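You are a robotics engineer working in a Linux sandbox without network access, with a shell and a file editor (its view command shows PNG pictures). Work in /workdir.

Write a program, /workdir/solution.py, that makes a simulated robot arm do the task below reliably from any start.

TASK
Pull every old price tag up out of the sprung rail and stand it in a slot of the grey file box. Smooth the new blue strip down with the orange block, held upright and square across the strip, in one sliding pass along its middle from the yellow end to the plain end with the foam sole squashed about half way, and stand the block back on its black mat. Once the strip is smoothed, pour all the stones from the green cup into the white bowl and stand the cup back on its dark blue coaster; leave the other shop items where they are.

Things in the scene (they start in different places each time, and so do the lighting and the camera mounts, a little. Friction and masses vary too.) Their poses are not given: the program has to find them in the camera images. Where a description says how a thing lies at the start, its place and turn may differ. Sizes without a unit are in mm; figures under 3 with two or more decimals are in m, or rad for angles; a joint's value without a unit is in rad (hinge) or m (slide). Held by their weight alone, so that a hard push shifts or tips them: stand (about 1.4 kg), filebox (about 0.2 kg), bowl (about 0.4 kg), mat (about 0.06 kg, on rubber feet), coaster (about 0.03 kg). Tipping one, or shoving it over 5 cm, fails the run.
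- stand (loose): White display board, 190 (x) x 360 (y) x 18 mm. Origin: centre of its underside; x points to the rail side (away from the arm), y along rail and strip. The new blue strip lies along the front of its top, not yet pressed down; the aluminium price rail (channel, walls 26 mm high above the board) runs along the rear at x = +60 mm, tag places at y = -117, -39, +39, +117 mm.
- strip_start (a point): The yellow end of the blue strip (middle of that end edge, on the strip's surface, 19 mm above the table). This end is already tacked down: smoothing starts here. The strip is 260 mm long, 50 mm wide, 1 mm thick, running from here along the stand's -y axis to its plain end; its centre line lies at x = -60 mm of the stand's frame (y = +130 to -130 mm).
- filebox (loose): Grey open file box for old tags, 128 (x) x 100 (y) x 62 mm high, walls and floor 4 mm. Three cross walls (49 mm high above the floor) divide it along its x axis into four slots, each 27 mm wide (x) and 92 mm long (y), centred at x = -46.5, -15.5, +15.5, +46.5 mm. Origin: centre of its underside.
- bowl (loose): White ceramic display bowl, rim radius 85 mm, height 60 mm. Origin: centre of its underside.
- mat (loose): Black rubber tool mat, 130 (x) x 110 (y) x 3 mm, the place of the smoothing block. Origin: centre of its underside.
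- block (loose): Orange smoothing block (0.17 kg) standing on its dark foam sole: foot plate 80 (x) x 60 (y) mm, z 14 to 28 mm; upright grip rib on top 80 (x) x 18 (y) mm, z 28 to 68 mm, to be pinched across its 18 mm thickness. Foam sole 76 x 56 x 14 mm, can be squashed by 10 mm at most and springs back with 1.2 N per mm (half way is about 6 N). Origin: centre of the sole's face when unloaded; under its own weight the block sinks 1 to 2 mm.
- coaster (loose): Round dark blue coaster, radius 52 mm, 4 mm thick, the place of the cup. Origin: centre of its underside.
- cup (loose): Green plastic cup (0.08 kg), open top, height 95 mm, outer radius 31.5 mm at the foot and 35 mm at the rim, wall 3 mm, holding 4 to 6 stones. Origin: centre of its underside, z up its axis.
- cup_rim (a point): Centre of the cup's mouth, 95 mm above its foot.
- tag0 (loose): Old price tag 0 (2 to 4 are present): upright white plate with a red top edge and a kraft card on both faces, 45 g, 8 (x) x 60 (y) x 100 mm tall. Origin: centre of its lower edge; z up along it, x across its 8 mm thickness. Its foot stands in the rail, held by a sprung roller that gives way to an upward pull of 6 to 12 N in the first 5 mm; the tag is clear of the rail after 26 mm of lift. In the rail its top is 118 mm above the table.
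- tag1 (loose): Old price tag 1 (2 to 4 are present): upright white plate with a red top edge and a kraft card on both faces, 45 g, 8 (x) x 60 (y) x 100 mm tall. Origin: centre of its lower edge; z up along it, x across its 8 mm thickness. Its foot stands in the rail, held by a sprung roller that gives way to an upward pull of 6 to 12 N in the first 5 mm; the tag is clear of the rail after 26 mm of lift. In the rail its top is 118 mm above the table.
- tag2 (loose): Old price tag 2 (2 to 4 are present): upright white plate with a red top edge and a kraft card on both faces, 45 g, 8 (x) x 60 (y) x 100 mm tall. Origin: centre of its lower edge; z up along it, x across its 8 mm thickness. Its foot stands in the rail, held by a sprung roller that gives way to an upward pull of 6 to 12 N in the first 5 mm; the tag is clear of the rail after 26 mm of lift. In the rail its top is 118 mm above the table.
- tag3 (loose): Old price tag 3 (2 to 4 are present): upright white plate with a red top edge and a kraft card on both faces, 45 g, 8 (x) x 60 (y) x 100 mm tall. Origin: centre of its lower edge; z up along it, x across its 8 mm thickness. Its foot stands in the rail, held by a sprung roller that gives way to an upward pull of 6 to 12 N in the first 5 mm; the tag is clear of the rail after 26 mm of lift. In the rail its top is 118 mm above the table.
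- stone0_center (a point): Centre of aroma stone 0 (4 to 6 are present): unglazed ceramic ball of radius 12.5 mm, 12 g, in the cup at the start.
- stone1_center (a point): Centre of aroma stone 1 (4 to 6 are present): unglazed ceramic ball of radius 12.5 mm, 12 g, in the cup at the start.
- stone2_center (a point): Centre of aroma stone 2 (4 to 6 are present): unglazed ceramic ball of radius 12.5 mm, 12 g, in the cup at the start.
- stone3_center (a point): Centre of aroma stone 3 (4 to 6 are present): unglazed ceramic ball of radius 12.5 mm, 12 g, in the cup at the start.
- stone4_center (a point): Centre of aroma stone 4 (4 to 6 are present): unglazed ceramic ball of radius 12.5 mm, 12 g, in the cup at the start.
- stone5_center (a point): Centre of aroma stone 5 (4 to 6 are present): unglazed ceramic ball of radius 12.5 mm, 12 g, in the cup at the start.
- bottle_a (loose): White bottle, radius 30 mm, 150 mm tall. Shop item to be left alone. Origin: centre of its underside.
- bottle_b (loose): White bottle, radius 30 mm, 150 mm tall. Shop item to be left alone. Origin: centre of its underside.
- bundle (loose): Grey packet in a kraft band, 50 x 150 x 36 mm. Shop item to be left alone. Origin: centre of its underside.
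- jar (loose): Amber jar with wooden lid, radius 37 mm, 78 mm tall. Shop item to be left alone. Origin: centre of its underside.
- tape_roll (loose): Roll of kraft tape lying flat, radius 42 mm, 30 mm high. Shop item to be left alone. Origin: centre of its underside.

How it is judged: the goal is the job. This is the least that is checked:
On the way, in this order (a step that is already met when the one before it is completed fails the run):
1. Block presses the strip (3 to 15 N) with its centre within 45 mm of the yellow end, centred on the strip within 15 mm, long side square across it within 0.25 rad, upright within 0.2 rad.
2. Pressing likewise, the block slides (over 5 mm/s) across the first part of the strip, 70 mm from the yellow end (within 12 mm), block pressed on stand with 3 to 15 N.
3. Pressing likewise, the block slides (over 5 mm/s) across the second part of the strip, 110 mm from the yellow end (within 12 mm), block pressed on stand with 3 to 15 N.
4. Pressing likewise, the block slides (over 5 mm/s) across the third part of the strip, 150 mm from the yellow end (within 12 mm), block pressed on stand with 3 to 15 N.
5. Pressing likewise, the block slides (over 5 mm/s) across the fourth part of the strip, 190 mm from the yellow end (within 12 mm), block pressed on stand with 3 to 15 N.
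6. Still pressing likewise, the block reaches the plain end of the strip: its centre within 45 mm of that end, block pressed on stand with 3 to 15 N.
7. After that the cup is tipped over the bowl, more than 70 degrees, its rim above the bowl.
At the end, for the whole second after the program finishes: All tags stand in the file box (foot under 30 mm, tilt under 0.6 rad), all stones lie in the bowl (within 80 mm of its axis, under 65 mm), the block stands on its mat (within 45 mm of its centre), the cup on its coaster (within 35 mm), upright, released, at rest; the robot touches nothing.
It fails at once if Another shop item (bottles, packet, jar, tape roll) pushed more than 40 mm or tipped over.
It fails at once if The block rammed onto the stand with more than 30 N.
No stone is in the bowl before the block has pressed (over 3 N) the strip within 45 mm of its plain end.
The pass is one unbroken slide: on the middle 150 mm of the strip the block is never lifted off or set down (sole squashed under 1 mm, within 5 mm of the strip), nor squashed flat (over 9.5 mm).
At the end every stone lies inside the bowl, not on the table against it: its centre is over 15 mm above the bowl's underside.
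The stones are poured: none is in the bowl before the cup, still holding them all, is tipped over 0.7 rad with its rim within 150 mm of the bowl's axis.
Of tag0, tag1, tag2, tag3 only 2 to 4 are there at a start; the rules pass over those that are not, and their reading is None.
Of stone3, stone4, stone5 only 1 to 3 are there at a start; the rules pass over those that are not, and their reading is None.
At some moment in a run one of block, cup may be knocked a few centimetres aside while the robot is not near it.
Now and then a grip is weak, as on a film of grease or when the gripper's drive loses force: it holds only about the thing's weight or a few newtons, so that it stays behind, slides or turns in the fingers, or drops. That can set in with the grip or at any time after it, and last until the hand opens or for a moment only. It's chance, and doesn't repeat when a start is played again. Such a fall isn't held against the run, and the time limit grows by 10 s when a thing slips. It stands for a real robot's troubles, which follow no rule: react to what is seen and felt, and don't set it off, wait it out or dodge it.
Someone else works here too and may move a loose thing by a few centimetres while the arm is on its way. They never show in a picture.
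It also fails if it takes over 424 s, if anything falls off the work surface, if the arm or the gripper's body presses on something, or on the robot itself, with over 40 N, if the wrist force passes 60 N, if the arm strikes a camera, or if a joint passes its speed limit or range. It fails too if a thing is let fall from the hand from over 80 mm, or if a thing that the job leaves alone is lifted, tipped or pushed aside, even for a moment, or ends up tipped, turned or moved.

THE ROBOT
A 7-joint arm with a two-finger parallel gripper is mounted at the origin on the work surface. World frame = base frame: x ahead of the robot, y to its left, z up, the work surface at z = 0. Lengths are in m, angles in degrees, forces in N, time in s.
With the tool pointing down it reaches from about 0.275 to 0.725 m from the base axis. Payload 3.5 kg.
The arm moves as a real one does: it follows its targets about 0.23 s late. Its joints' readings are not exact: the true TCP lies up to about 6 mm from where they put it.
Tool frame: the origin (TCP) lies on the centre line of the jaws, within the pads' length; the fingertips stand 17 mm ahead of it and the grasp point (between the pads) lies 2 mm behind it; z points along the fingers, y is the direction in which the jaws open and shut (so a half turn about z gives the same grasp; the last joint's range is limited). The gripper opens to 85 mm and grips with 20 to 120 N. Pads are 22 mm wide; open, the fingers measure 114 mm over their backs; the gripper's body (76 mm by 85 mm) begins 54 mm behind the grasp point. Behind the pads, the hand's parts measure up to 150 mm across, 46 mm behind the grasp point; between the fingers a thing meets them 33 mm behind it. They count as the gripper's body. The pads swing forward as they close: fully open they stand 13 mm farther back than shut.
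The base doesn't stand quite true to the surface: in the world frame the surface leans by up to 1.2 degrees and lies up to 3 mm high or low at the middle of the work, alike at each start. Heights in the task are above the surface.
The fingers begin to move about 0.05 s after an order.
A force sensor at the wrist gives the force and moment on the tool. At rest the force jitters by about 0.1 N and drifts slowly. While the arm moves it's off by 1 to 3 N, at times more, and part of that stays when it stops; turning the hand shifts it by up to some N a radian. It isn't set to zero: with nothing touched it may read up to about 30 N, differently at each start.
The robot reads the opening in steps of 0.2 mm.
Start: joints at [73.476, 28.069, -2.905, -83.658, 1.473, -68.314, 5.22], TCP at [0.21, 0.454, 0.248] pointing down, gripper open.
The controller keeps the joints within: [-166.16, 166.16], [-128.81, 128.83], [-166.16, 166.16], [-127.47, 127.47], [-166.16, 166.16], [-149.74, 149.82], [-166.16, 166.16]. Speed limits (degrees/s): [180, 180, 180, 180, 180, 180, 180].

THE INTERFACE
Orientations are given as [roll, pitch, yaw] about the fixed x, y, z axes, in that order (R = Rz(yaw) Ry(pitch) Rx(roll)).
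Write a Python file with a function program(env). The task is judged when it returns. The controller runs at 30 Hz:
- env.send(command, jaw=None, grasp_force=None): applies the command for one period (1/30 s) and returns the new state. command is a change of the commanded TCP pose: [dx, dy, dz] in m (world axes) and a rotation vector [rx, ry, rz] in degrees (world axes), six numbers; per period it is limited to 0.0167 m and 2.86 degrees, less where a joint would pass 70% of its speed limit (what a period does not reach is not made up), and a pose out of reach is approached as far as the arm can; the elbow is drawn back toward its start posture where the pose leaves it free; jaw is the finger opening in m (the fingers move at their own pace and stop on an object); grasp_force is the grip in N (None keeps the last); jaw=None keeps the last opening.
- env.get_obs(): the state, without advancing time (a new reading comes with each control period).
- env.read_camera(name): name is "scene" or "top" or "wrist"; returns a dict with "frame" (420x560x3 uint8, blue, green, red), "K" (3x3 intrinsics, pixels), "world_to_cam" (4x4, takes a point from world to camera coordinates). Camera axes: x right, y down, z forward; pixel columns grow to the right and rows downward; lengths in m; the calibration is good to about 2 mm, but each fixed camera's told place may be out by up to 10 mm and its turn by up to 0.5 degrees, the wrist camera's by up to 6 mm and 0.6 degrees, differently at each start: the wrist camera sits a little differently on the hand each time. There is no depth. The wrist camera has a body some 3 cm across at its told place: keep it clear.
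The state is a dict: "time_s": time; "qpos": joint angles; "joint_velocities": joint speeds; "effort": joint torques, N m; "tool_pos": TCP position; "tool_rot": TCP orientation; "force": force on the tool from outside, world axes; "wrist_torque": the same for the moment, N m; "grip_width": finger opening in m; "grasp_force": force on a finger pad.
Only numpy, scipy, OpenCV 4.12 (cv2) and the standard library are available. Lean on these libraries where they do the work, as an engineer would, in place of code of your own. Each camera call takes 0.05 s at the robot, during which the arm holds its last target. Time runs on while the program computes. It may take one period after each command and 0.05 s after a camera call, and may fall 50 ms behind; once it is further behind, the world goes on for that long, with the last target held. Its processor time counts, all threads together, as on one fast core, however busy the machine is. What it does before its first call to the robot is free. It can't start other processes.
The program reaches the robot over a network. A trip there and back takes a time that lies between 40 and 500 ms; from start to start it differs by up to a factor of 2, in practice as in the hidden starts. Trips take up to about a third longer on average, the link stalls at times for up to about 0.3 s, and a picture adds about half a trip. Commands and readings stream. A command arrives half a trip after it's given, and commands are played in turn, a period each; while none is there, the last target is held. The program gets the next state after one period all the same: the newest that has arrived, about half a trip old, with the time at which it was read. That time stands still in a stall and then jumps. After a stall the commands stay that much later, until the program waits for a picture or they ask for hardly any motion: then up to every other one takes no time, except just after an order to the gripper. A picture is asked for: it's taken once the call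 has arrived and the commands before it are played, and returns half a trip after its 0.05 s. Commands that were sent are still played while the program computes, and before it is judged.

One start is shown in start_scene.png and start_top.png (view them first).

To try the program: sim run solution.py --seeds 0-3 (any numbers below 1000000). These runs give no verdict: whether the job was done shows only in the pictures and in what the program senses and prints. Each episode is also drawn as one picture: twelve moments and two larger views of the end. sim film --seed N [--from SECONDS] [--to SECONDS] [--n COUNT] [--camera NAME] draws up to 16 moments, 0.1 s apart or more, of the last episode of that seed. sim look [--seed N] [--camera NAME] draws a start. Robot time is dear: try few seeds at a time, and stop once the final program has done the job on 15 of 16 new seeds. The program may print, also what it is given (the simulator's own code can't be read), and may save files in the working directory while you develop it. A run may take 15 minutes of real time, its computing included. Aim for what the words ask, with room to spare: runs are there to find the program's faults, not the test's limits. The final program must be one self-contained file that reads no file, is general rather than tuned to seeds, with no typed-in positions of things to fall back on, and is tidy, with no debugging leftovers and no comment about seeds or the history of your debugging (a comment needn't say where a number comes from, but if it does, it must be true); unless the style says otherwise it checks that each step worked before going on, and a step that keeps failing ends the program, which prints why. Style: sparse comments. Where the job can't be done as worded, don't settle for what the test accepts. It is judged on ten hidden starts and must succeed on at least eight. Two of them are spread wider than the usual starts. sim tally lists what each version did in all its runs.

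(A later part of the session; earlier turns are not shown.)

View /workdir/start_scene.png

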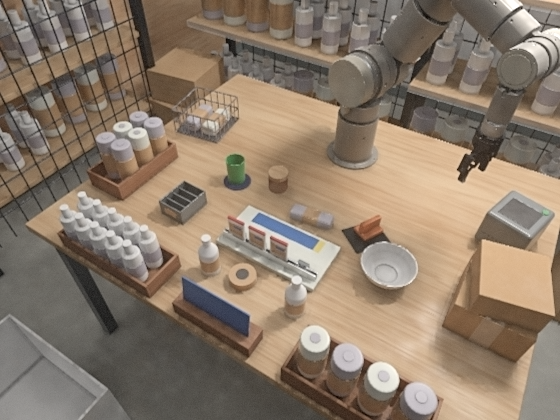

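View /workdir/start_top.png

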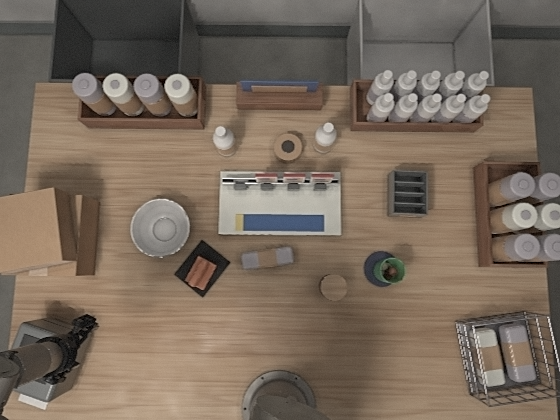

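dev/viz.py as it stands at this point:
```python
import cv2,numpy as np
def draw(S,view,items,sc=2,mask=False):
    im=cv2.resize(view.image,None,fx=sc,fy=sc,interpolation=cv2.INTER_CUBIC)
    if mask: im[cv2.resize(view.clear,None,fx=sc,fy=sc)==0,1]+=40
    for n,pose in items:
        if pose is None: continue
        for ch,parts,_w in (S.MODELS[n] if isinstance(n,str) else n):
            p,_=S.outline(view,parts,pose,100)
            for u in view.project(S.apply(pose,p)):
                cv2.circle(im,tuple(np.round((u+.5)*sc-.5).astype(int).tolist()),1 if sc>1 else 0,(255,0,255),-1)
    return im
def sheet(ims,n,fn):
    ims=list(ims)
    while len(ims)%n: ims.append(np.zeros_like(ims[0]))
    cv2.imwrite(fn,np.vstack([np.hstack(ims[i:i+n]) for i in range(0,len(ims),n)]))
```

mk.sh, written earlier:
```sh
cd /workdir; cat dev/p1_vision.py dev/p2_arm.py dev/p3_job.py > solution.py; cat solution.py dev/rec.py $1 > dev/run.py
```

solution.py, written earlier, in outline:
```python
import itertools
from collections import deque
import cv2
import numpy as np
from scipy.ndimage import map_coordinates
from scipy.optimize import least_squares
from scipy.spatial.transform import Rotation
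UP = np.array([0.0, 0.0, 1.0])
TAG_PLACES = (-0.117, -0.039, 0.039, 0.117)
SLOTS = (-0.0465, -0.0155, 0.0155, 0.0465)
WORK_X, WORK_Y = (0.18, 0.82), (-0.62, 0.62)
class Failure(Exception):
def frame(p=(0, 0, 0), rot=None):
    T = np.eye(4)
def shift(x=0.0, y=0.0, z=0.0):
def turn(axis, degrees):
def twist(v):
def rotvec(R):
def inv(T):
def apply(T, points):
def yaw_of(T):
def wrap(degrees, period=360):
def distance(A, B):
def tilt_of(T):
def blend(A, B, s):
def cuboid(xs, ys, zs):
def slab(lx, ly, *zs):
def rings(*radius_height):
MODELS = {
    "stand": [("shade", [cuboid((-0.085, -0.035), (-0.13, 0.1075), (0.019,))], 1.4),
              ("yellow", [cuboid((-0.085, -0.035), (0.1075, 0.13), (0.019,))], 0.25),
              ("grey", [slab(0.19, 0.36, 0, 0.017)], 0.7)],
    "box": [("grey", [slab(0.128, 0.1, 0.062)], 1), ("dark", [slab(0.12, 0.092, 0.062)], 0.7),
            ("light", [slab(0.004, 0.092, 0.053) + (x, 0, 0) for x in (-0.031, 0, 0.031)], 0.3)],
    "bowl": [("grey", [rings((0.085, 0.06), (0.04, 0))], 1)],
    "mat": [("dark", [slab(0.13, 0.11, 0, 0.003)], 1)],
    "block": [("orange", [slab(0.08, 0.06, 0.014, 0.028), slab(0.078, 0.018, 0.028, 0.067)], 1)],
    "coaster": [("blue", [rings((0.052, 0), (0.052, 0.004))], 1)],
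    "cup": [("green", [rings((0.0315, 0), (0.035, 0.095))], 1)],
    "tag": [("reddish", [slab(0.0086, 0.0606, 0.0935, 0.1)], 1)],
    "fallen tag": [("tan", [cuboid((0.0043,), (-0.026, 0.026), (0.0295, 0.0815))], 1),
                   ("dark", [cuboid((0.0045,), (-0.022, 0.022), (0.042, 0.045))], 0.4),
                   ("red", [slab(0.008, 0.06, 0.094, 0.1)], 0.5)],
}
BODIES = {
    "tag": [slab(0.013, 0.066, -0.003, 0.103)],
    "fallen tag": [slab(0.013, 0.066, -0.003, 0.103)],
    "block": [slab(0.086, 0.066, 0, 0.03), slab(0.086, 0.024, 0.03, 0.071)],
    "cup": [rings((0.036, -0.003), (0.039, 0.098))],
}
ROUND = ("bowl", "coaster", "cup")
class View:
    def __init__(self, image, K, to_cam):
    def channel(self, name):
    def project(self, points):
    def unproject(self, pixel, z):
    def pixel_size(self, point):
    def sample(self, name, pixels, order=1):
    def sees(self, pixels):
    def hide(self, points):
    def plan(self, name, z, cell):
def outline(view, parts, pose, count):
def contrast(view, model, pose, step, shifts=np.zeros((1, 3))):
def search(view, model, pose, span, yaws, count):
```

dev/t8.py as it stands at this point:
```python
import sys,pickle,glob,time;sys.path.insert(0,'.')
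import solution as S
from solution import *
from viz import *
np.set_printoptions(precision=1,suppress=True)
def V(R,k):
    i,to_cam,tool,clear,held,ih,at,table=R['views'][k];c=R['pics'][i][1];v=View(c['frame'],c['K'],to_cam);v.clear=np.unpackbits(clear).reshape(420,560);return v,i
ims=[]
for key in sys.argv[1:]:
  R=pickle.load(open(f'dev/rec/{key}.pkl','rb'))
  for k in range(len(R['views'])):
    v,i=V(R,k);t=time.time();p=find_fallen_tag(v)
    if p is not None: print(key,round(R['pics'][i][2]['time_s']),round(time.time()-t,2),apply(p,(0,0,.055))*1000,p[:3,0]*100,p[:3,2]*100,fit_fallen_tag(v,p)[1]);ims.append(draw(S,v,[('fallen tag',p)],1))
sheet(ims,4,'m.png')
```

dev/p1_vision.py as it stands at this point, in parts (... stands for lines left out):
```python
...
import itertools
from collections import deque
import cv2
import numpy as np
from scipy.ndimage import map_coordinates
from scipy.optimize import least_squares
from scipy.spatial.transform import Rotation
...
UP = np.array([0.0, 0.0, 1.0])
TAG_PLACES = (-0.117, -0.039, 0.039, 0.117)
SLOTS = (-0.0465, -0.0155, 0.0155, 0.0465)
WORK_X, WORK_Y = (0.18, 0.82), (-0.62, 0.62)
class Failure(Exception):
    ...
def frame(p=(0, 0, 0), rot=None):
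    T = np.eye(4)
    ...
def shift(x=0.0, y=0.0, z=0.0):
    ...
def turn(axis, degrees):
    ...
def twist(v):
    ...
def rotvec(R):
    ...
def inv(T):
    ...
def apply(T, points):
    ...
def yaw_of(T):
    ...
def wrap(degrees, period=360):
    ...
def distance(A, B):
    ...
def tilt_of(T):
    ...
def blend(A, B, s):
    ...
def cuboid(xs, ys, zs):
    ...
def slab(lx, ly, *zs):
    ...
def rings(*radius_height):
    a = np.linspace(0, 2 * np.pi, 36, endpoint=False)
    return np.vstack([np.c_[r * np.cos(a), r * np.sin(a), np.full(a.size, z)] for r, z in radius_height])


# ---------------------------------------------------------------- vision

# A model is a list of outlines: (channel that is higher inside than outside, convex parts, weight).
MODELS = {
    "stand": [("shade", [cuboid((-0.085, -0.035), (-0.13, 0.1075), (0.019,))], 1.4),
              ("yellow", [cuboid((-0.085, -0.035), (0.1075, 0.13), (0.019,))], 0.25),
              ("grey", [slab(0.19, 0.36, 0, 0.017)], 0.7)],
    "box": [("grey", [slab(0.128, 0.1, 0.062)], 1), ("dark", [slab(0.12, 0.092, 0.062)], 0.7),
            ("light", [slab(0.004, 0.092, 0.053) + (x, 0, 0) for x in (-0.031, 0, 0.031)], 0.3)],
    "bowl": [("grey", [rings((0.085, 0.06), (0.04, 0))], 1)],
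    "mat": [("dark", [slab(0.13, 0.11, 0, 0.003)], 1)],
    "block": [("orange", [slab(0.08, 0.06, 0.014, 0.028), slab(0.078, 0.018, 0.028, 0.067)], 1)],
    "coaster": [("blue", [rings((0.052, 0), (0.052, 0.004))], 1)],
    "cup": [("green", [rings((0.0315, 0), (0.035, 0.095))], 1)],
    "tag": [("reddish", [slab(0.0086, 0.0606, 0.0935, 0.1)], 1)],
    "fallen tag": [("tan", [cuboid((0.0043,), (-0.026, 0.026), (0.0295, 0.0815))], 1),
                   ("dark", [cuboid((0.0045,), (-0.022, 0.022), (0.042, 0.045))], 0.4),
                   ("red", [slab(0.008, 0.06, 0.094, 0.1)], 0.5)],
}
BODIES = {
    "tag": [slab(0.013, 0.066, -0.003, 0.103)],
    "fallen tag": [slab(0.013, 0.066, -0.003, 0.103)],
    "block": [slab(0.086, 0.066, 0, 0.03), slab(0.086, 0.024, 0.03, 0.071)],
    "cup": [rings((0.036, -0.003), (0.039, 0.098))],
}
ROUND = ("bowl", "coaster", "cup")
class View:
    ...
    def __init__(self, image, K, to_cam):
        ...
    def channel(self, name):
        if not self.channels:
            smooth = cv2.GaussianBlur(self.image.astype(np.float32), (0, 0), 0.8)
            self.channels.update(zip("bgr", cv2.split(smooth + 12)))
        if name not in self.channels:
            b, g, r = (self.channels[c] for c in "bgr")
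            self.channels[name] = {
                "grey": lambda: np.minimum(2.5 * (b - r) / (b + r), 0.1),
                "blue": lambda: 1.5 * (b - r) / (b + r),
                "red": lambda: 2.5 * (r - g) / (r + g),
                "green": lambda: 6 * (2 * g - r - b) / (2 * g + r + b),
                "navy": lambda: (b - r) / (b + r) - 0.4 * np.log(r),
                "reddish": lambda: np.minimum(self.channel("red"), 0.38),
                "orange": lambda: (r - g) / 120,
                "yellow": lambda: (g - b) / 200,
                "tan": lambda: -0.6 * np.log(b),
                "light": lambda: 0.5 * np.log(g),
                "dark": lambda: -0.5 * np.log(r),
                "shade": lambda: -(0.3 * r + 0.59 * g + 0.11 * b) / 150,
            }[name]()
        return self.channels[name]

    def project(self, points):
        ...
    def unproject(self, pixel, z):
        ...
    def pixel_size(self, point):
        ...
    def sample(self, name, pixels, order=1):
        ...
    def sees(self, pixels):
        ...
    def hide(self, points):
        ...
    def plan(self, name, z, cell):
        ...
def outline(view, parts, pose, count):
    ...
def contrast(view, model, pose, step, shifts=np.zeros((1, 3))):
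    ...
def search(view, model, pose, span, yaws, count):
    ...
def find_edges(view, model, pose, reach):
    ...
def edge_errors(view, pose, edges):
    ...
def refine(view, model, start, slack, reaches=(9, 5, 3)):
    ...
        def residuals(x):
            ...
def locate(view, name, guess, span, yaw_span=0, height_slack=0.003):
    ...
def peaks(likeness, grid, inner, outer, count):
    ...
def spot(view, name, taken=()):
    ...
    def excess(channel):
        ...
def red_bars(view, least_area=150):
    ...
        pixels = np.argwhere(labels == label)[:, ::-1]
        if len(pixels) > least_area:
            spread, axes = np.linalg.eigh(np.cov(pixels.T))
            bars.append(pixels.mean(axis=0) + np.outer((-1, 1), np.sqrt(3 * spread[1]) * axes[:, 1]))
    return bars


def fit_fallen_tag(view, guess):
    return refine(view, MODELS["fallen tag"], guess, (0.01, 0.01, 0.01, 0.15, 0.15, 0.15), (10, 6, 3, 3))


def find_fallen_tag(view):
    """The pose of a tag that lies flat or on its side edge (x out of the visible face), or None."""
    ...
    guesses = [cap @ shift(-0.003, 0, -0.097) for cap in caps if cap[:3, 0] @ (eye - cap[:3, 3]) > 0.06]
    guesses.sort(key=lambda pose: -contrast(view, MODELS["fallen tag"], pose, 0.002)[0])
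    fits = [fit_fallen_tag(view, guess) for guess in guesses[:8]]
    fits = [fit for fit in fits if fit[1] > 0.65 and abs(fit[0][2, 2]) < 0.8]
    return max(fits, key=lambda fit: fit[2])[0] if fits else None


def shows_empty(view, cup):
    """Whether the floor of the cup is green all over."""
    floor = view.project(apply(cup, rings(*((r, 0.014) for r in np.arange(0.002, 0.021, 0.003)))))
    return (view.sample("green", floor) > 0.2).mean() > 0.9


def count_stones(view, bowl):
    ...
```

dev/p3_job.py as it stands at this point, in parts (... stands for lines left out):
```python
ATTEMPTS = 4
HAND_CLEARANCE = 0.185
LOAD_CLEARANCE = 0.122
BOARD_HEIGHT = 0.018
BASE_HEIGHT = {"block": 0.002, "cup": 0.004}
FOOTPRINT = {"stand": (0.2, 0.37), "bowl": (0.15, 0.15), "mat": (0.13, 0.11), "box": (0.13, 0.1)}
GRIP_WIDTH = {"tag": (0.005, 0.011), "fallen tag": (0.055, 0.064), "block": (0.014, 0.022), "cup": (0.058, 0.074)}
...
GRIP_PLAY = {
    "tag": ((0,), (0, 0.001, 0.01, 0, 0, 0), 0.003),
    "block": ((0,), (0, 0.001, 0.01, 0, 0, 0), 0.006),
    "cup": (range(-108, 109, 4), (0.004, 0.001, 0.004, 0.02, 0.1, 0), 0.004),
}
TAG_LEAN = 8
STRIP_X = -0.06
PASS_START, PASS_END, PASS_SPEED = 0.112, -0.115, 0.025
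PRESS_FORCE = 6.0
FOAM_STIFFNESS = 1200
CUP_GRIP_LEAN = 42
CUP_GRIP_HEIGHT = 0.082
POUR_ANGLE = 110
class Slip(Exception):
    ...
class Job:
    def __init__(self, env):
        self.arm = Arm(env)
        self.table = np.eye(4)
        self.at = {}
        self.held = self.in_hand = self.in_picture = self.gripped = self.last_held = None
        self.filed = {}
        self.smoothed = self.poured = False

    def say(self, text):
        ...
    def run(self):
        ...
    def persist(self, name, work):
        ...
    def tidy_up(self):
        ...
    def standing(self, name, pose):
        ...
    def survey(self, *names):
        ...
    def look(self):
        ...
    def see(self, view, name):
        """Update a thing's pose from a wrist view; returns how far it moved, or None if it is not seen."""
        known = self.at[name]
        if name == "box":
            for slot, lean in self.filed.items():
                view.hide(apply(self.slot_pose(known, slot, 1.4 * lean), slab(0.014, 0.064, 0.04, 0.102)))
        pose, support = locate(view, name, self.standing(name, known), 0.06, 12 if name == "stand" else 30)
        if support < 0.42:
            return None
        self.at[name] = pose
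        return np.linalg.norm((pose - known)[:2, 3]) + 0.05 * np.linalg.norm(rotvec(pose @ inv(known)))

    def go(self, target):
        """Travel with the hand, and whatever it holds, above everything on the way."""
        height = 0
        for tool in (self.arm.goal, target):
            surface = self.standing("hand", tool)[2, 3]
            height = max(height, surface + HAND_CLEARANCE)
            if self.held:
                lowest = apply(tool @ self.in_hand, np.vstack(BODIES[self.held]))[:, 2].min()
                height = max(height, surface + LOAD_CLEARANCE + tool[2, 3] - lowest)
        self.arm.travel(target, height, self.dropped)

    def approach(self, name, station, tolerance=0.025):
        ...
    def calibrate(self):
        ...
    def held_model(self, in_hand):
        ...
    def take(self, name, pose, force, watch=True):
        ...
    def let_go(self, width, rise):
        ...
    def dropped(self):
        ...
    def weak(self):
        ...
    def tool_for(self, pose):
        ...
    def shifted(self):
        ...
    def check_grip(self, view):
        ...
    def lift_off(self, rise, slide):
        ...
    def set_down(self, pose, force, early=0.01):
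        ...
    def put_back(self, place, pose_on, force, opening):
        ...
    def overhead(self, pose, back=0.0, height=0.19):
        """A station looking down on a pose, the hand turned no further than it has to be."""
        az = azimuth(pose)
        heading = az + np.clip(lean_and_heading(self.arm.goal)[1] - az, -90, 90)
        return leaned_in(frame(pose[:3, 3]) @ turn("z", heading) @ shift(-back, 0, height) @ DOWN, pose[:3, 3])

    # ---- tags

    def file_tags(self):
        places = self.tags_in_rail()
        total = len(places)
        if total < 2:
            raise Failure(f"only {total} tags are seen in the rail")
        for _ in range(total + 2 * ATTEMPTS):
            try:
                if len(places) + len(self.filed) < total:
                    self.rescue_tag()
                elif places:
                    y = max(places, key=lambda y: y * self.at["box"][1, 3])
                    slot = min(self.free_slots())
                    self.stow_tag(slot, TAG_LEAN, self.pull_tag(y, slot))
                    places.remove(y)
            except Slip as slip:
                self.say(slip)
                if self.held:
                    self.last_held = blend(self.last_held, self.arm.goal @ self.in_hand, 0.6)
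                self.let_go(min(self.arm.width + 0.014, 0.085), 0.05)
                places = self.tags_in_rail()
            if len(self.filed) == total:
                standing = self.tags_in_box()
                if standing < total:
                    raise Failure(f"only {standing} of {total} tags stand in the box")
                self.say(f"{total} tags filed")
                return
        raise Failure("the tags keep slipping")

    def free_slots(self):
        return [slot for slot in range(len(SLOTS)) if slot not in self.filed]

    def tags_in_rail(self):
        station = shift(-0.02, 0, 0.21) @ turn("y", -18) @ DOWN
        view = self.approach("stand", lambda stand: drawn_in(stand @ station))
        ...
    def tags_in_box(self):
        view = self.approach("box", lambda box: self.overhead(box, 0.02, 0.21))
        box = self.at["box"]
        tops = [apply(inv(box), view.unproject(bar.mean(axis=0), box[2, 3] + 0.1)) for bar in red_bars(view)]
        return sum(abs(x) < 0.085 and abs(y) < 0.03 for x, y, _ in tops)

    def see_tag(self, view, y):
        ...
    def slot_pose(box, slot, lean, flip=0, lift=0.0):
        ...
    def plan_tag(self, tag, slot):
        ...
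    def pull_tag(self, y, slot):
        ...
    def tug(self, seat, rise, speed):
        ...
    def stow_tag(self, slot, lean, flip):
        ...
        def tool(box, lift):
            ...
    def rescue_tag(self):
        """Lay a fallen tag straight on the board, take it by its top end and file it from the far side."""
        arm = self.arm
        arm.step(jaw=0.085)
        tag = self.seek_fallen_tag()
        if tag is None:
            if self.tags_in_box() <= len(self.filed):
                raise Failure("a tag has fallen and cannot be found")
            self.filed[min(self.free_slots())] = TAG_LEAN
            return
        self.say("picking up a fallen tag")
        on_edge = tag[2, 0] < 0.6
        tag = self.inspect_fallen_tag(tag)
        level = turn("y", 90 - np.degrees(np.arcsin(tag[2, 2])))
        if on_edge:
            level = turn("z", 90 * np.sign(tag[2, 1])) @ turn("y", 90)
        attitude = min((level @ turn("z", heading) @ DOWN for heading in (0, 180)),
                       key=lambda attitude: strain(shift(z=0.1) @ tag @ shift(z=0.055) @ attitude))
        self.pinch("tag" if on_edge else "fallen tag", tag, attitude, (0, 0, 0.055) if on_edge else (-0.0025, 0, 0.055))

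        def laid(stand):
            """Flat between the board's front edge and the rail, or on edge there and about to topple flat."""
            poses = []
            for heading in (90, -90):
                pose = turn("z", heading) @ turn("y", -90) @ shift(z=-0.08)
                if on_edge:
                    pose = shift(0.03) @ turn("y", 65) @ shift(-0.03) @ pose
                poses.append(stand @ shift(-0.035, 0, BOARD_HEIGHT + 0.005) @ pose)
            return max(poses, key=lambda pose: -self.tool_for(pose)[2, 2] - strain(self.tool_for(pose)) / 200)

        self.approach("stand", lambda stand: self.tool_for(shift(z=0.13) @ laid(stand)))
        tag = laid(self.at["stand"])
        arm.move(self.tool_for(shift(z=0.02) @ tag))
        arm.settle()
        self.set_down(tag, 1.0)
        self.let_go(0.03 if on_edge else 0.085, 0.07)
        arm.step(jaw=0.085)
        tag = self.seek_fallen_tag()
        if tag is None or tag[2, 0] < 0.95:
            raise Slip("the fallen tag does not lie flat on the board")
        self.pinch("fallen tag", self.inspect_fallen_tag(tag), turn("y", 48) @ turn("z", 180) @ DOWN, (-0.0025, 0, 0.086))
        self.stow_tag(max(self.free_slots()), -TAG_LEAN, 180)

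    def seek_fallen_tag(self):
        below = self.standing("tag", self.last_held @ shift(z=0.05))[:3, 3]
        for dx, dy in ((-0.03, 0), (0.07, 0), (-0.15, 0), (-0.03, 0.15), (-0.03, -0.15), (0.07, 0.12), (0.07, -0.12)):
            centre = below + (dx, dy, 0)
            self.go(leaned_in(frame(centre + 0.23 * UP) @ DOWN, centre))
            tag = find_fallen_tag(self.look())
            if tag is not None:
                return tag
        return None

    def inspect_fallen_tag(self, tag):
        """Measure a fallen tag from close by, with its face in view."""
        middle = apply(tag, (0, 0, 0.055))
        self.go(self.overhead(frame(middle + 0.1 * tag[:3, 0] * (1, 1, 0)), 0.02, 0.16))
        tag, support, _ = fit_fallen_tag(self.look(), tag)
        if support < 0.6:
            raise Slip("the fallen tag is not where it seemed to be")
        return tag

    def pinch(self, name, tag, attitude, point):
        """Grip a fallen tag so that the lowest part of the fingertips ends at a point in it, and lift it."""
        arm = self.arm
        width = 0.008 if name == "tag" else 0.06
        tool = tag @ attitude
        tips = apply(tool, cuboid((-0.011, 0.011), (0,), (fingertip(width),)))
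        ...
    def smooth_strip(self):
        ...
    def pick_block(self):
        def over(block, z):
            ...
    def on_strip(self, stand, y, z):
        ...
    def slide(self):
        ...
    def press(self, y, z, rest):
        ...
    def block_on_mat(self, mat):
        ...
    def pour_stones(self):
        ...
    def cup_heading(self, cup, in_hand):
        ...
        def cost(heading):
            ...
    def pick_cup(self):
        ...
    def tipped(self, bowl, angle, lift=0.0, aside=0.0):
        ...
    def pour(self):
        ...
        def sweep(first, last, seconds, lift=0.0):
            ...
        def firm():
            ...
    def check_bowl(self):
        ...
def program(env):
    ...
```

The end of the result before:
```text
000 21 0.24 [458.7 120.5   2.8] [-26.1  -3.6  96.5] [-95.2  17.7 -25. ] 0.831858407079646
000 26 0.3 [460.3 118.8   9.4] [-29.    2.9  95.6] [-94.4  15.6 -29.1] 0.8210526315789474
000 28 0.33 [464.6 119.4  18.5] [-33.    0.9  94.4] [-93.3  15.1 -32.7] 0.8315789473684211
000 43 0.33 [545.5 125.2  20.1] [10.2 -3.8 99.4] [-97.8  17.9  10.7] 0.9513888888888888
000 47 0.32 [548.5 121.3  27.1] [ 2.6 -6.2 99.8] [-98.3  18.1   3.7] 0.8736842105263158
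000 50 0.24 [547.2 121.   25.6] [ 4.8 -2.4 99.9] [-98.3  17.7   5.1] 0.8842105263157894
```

```bash
cd /workdir; sed -i 's/guess, (0.01, 0.01, 0.01, 0.15, 0.15, 0.15)/guess, (0.04, 0.04, 0.04, 0.3, 0.3, 0.3)/' dev/p1_vision.py; sh dev/mk.sh dev/hook_tag.py; python3 dev/t8.py 000; cat > dev/t9.py <<'E'
import sys,pickle,glob,time;sys.path.insert(0,'.')
import solution as S
from solution import *
from viz import *
R=pickle.load(open(f'dev/rec/175.pkl','rb'));ims=[]
f0=S.fit_fallen_tag
for t,(x,y) in ((115.2,(265,180)),(123.5,(470,115)),(131.8,(280,120)),(134.7,(470,240))):
    i,to_cam,tool,clear,*_=min(R['views'],key=lambda v:abs(R['pics'][v[0]][2]['time_s']-t));c=R['pics'][i][1];v=View(c['frame'],c['K'],to_cam);v.clear=np.unpackbits(clear).reshape(420,560)
    fs=[]
    S.fit_fallen_tag=lambda *a:(fs.append(f0(*a)),fs[-1])[1]
    find_fallen_tag(v);print(t,[b.mean(0).round() for b in red_bars(v,50)],[round(f[1],2) for f in fs],v.channel('red')[y-90:y+90,x-90:x+90].max())
    ims.append(draw(S,v,[('fallen tag',max(fs,key=lambda f:f[1])[0])] if fs else [],3)[3*(y-90):3*(y+90),3*(x-90):3*(x+90)])
sheet(ims,4,'m.png')
E
python3 dev/t9.py
```

View /workdir/m.png

```text
000 21 0.3 [455.6 116.9 -10. ] [-21.8 -10.9  97. ] [-95.9  20.6 -19.3] 0.8114754098360656
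000 26 0.37 [462.3 119.1  13.5] [-31.3   2.2  94.9] [-93.8  15.2 -31.3] 0.8105263157894737
000 28 0.4 [463.2 119.2  16.5] [-32.2   1.5  94.7] [-93.5  15.1 -32.1] 0.8315789473684211
000 43 0.38 [457.7 122.2  13.1] [ 8.7  1.7 99.6] [-98.7  14.    8.4] 0.8210526315789474
000 47 0.43 [544.3 120.8  18.5] [56.6  2.6 82.4] [-81.3  18.6  55.2] 0.8842105263157894
000 50 0.25 [546.5 120.8  23.9] [ 6.6 -0.6 99.8] [-98.2  17.7   6.6] 0.8578947368421053
115.2 [array([464.,   9.]), array([257., 134.])] [np.float64(0.48), np.float64(0.41), np.float64(0.39), np.float64(0.42), np.float64(0.23), np.float64(0.28), np.float64(0.23), np.float64(0.23)] 0.71398103
123.5 [array([553., 115.])] [0.0, np.float64(0.64), 0.0, 0.0, np.float64(0.64), np.float64(0.66), 0.0, 0.0] 0.7749824
131.8 [array([345., 116.]), array([512., 285.])] [np.float64(0.19), np.float64(0.2), np.float64(0.11), np.float64(0.18), 0.0, np.float64(0.15), np.float64(0.21), np.float64(0.28)] 0.6436586
134.7 [array([530., 245.])] [np.float64(0.16), np.float64(0.17), np.float64(0.16), np.float64(0.17), np.float64(0.11), np.float64(0.3), np.float64(0.16), np.float64(0.11)] 0.73909193
```

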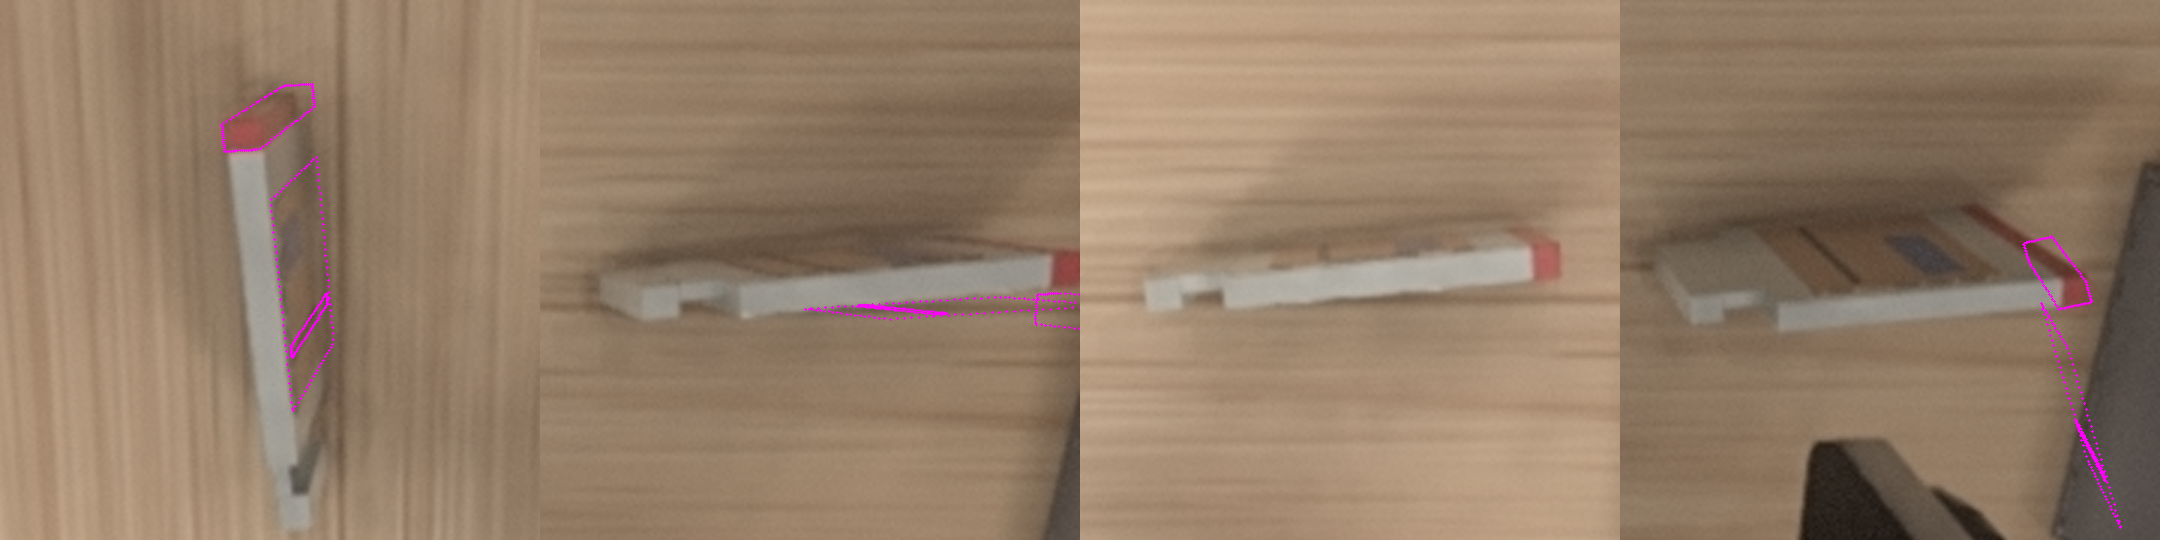

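```bash
cd /workdir; python3 - <<'E'
s=open('dev/p1_vision.py').read()
s=s.replace('''                   ("red", [slab(0.008, 0.06, 0.094, 0.1)], 0.5)],
''','''                   ("red", [slab(0.008, 0.06, 0.094, 0.1)], 0.5)],
    "tag on edge": [("pale", [cuboid((-0.004, 0.004), (0.03,), (0.02, 0.0935))], 1),
                    ("red", [cuboid((-0.004, 0.004), (0.03,), (0.0935, 0.1))], 0.25)],
''')
s=s.replace('''                "light": lambda''','''                "pale": lambda: 0.6 * np.log(b),
                "light": lambda''')
a=s.index('def fit_fallen_tag');b=s.index('def shows_empty')
s=s[:a]+'''def find_fallen_tag(view, ground):
    """The pose of a tag that lies face up (x up) or on its side edge (y up), or None."""
    flat, on_edge = [], []
    for bar in red_bars(view, 40):
        for height, way, pitch in itertools.product(np.arange(0.008, 0.09, 0.012), (1, -1), (-20, 0, 20, 40)):
            a, b = (view.unproject(end, ground + height) for end in bar[::way])
            heading = np.degrees(np.arctan2(b[1] - a[1], b[0] - a[0])) - 90
            flat.append(frame((a + b) / 2) @ turn("z", heading) @ turn("y", pitch - 90) @ shift(-0.004, 0, -0.097))
        for height, heading, pixel in itertools.product((0.06, 0.078), range(0, 360, 4), (bar.mean(axis=0), *bar)):
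            on_edge.append(frame(view.unproject(pixel, ground + height)) @ turn("xz", (90, heading)) @ shift(0, -0.03, -0.097))
    for name, guesses, slack in (("fallen tag", flat, (0.015, 0.015, 0.015, 0.15, 0.15, 0.15)),
                                 ("tag on edge", on_edge, (0.01, 0.002, 0.01, 0, 0.15, 0))):
        model = MODELS[name]
        guesses.sort(key=lambda pose: -contrast(view, model, pose, 0.002)[0])
        fits = [refine(view, model, guess, slack, (10, 6, 3, 3)) for guess in guesses[:8]]
        fits = [fit for fit in fits if fit[1] > 0.65 and fit[2] > 20 and abs(fit[0][2, 2]) < 0.8]
        if fits:
            return max(fits, key=lambda fit: fit[2] - 15 * abs(fit[0][2, 2]))[0]
    return None


'''+s[b:]
open('dev/p1_vision.py','w').write(s)
s=open('dev/p3_job.py').read()
s=s.replace("tag = find_fallen_tag(self.look())","tag = find_fallen_tag(self.look(), below[2])")
a=s.index('    def inspect_fallen_tag');b=s.index('    def pinch')
s=s[:a]+'''    def inspect_fallen_tag(self, tag):
        """Measure a fallen tag from close by."""
        middle = tag @ shift(z=0.055)
        self.go(self.overhead(middle, 0, 0.15))
        closer = find_fallen_tag(self.look(), self.standing("tag", middle)[2, 3])
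        if closer is None or distance(closer, tag) > 0.04:
            raise Slip("the fallen tag is not where it seemed to be")
        return closer

'''+s[b:]
s=s.replace('''        on_edge = tag[2, 0] < 0.6
        tag = self.inspect_fallen_tag(tag)
''','''        tag = self.inspect_fallen_tag(tag)
        on_edge = tag[2, 1] > 0.9
''').replace('turn("z", 90 * np.sign(tag[2, 1])) @ turn("y", 90)','turn("z", 90) @ turn("y", 90)')
s=s.replace('tag, attitude, (0, 0, 0.055) if on_edge','tag, attitude, (0, 0.01, 0.055) if on_edge')
open('dev/p3_job.py','w').write(s)
E
sh dev/mk.sh dev/hook_tag.py; sed -i "s/find_fallen_tag(v)/find_fallen_tag(v,0.)/; s/,fit_fallen_tag(v,p)\[1\]//; s/('fallen tag',p)/('fallen tag' if p[2,1]<.9 else 'tag on edge',p)/" dev/t8.py; python3 dev/t8.py 175 000 396
```

View /workdir/m.png

```text
175 115 0.61 [ 569.4 -299.9   29.7] [99.6  9.  -0. ] [  9.  -99.6  -0. ]
175 124 0.28 [ 570.8 -296.6   29.6] [99.6  9.   0. ] [  9.  -99.6  -0. ]
175 132 0.63 [ 570.3 -298.7   29.5] [99.6  9.2  0. ] [  9.2 -99.6  -0. ]
175 135 0.49 [ 571.7 -296.1   29.3] [99.5  9.5 -0. ] [  9.5 -99.5  -0. ]
175 138 0.74 [ 569.3 -300.9   29.5] [99.6  9.2  0. ] [  9.2 -99.6   0. ]
000 9 0.55 [622.7   4.   48.8] [99.7 -8.1  0. ] [ -8.1 -99.7   0. ]
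000 21 0.21 [462.1 124.9  16.8] [-33.    2.2  94.4] [-93.3  14.8 -32.9]
000 26 0.27 [459.4 118.7   7.4] [-28.4   3.2  95.8] [-94.6  15.6 -28.6]
000 28 0.27 [463.8 119.2  17.3] [-32.6   1.2  94.5] [-93.4  15.1 -32.4]
000 32 0.51 [634.1 158.7  47.6] [99.7 -7.1 -0. ] [ -7.1 -99.7  -0. ]
000 43 0.27 [545.9 125.6  21.3] [ 4.3 -3.2 99.9] [-98.5  16.9   4.8]
000 47 0.26 [547.9 121.2  25. ] [ 4.1 -4.2 99.8] [-98.2  18.1   4.8]
000 50 0.23 [547.3 121.   25.7] [ 4.6 -2.3 99.9] [-98.3  17.7   4.9]
396 78 0.74 [530.2 385.4  48.2] [-98.   19.7  -0. ] [19.7 98.   0. ]
396 81 0.77 [530.  384.2  48.2] [-97.9  20.5   0. ] [20.5 97.9  0. ]
396 110 1.0 [558.5 379.2  48.2] [-97.8  20.8   0. ] [20.8 97.8  0. ]
396 113 0.9 [525.3 384.9  48.2] [-98.   19.9   0. ] [19.9 98.   0. ]
396 129 0.24 [ 510.6 -203.6   68.4] [55.6 -0.3 83.1] [ 81.7 -17.8 -54.8]
396 144 1.21 [554.9 393.4  30.1] [ 98.5 -17.   -0. ] [-17.  -98.5   0. ]
396 149 1.04 [554.9 393.5  30.1] [ 98.6 -16.9  -0. ] [-16.9 -98.6   0. ]
396 182 1.15 [ 417.3 -106.5   30.2] [-99.2  12.4   0. ] [12.4 99.2  0. ]
396 289 0.22 [576.9 394.2  94.2] [ 17.9 -10.1  97.9] [-96.7  16.4  19.4]
```

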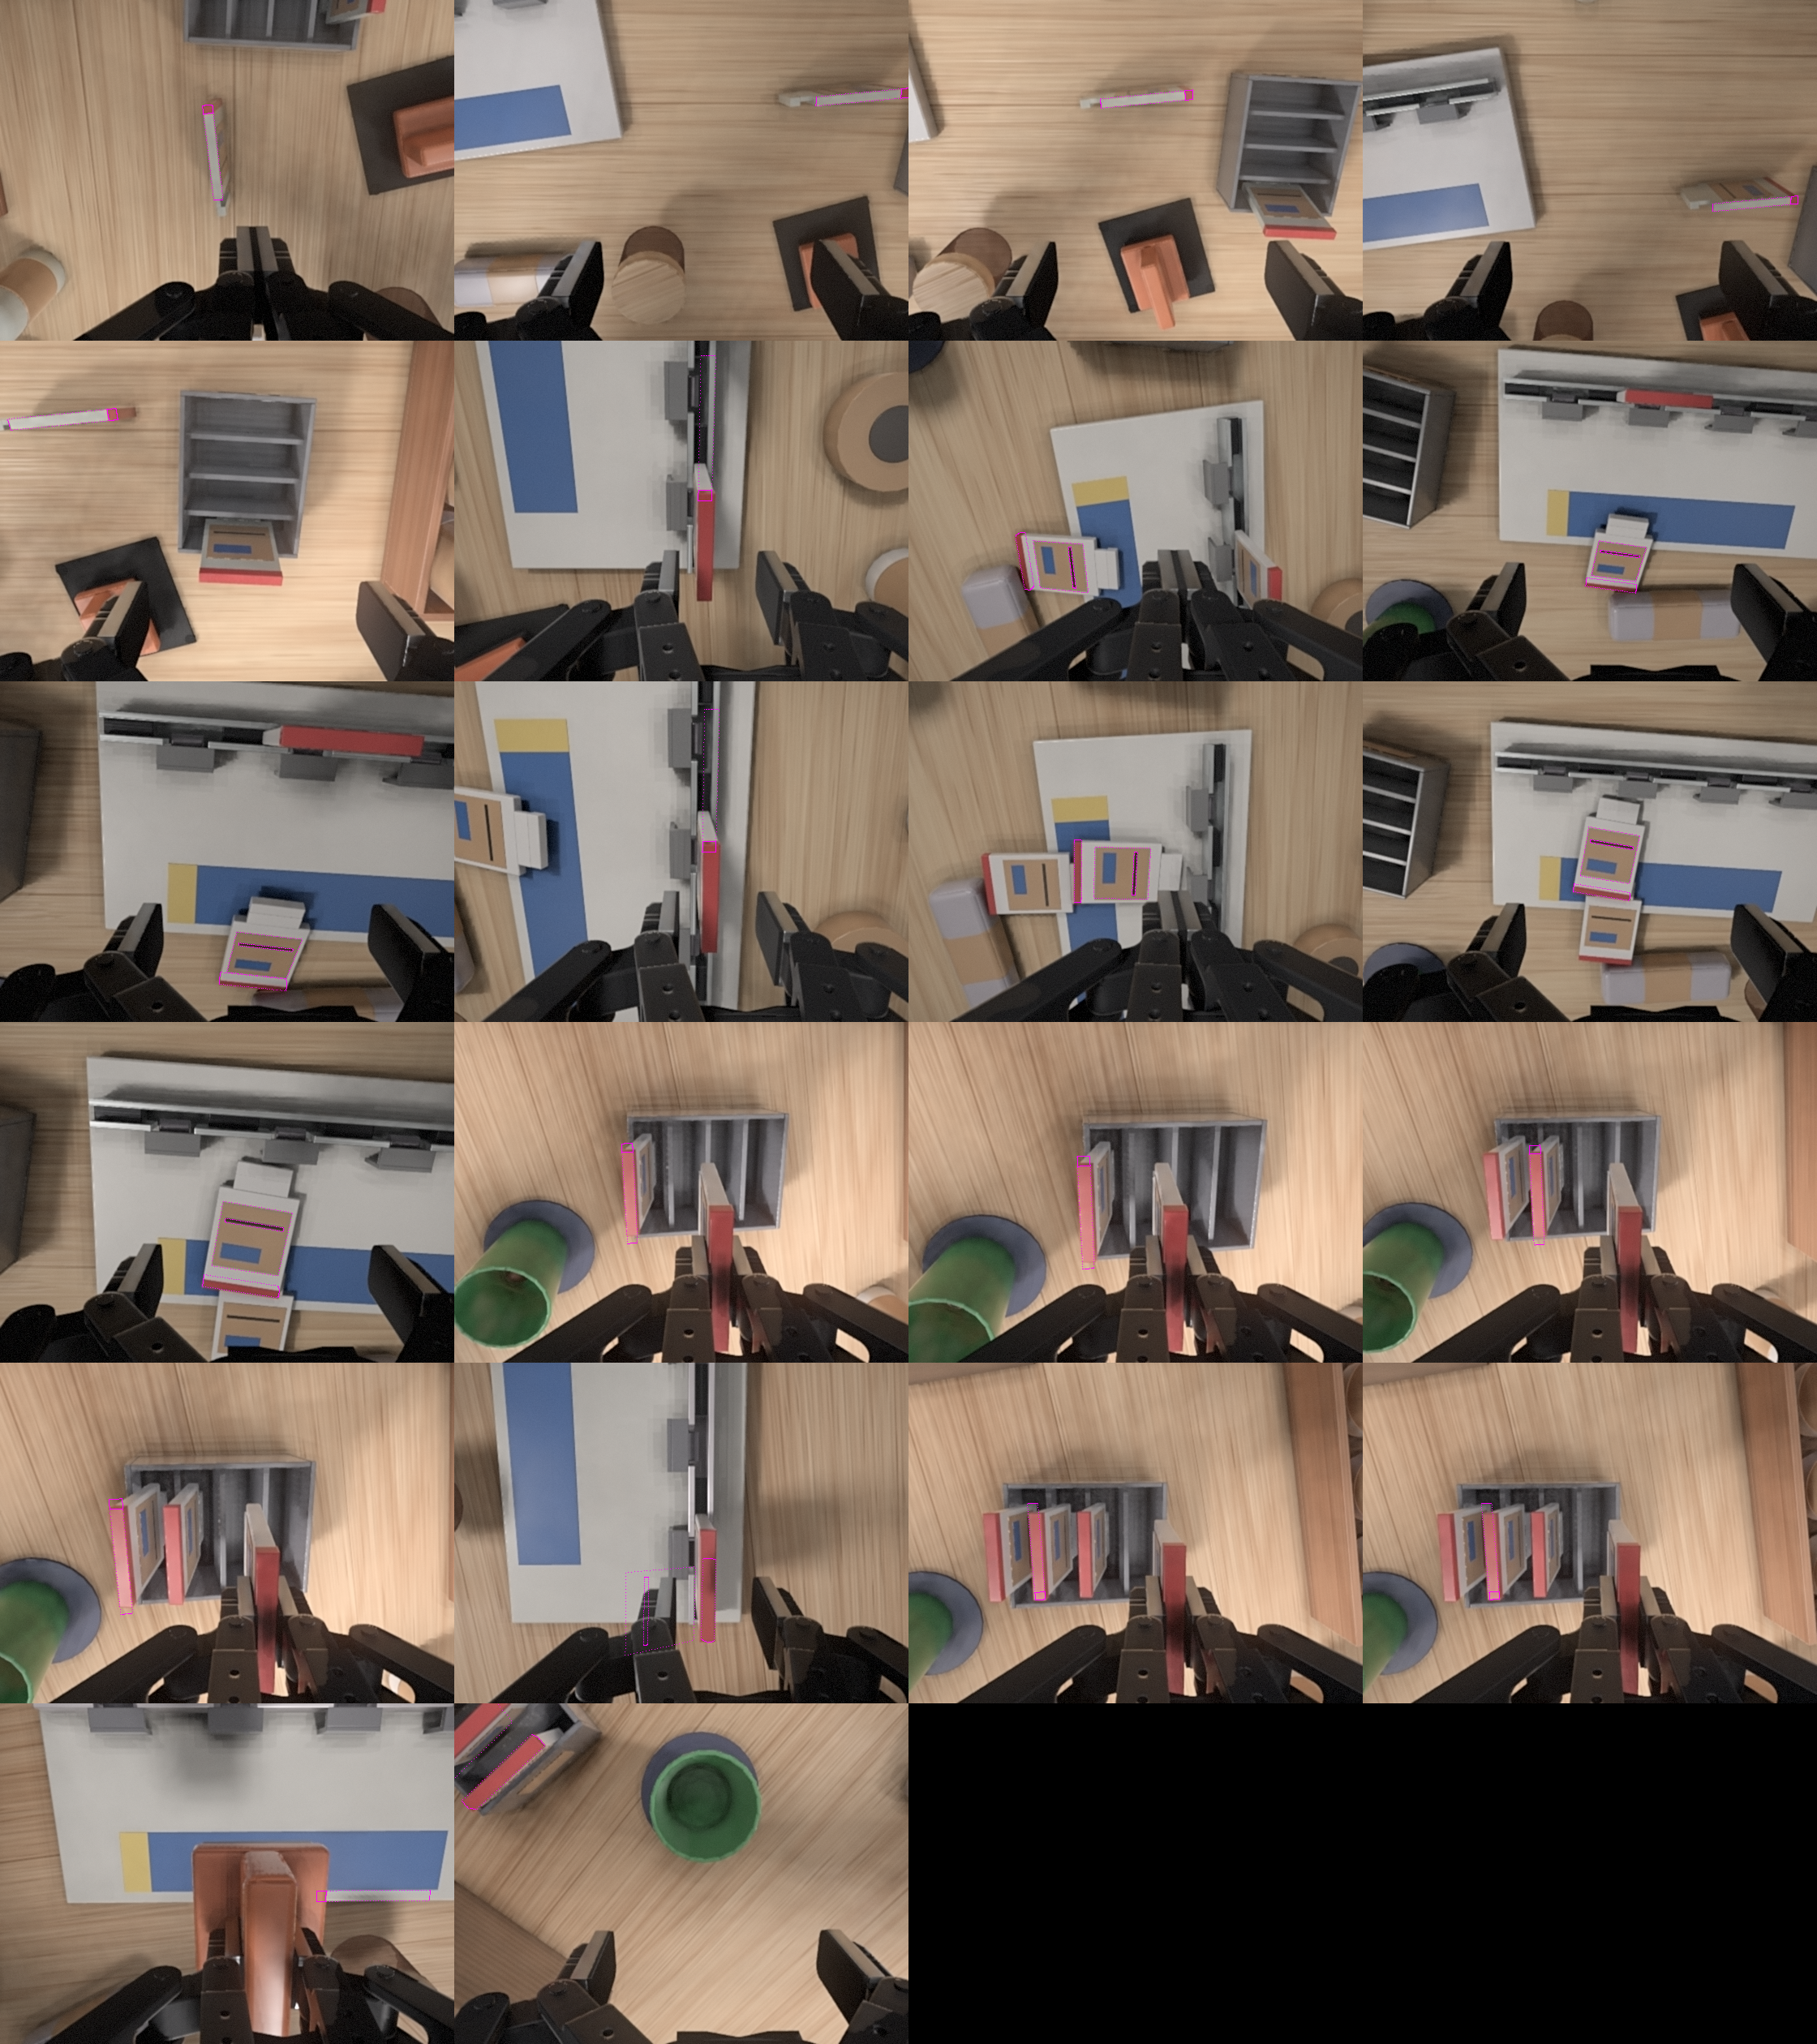

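```bash
cd /workdir; python3 - <<'E'
s=open('dev/p1_vision.py').read()
s=s.replace('''    for name, guesses, slack in (("fallen tag"''','''    on_edge = [pose for pose in on_edge if view.sample("red", view.project(apply(pose, [(0, 0.03, 0.07)])))[0] < 0.15]
    for name, guesses, slack in (("fallen tag"''').replace("fit[2] > 20","fit[2] > 40")
open('dev/p1_vision.py','w').write(s)
s=open('dev/p3_job.py').read()
s=s.replace('''        if name == "box":
            for slot, lean in self.filed.items():
                view.hide(apply(self.slot_pose(known, slot, 1.4 * lean), slab(0.014, 0.064, 0.04, 0.102)))
''','''        if name == "box":
            self.hide_filed_tags(view)
''')
s=s.replace('''    def go(self''','''    def hide_filed_tags(self, view):
        for slot, lean in self.filed.items():
            view.hide(apply(self.slot_pose(self.at["box"], slot, 1.4 * lean), slab(0.016, 0.066, 0.04, 0.102)))

    def go(self''')
s=s.replace('''        box = self.at["box"]
        tops''','''        view.clear[:] = 1
        box = self.at["box"]
        tops''')
s=s.replace("tag = find_fallen_tag(self.look(), below[2])","tag = self.look_for_fallen_tag(below)")
s=s.replace('closer = find_fallen_tag(self.look(), self.standing("tag", middle)[2, 3])','closer = self.look_for_fallen_tag(middle[:3, 3])')
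s=s.replace('''    def seek_fallen_tag''','''    def look_for_fallen_tag(self, near):
        view = self.look()
        self.hide_filed_tags(view)
        for y in self.in_rail:
            view.hide(apply(self.at["stand"] @ shift(0.06, y, BOARD_HEIGHT), BODIES["tag"][0]))
        return find_fallen_tag(view, self.standing("tag", frame(near))[2, 3])

    def seek_fallen_tag''')
s=s.replace("        self.filed = {}\n","        self.in_rail, self.filed = [], {}\n")
a=s.index('    def file_tags');b=s.index('    def free_slots')
s=s[:a]+s[a:b].replace("places","self.in_rail")+s[b:]
open('dev/p3_job.py','w').write(s)
E
sh dev/mk.sh dev/hook_tag.py; python3 dev/t8.py 175 000 396 | cut -c1-40;  sim run dev/run.py --seeds 1
```

```text
175 115 0.43 [ 569.4 -299.9   29.7] [99.
175 124 0.18 [ 570.8 -296.6   29.6] [99.
175 132 0.43 [ 570.3 -298.7   29.5] [99.
175 135 0.42 [ 571.7 -296.1   29.3] [99.
175 138 0.43 [ 569.3 -300.9   29.5] [99.
000 9 0.44 [622.7   4.   48.8] [99.7 -8.
000 21 0.2 [462.1 124.9  16.8] [-33.    
000 26 0.26 [459.4 118.7   7.4] [-28.4  
000 28 0.27 [463.8 119.2  17.3] [-32.6  
000 43 0.32 [545.9 125.6  21.3] [ 4.3 -3
000 47 0.29 [547.9 121.2  25. ] [ 4.1 -4
000 50 0.28 [547.3 121.   25.7] [ 4.6 -2
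396 182 0.73 [ 417.3 -106.5   30.2] [-99
seed 1: ran (332.62 s, 7.33 s of it while the program computed)
  peaks (forces smoothed over 0.04 s; joint_speed as a share of its limit): {'wrist_N': 22.84, 'joint_speed': 0.41}; upsets: ['cup knocked at 41.4 s']
  printed:
      25.5 s  wrist camera calibrated, worst view off by 0.39 px
          see 47.0 box 27.2
      78.0 s  the tag fell out of the hand
      86.6 s  picking up a fallen tag
     174.4 s  the tag has shifted in the hand by 0.003 m and 0 degrees
     216.0 s  4 tags filed
          see 220.1 block 21.6
     252.1 s  slid along the strip, pressing with 4.1 to 8.1 N
          see 260.4 mat 21.2
          see 275.2 cup 21.2
          see 291.3 bowl 18.7
          see 315.8 coaster 24.4
     330.8 s  stopped: the cup is empty but only 3 stones are seen in the bowl
    weak [(162.0, 6.2)] lag 0.71 qmax [ 73.  61.  35. 109.  47.  86. 119.] qmin4 43.0
    rec 175
seed 1 drawn, picture: /workdir/pics/film_11_1.png
1 run
```

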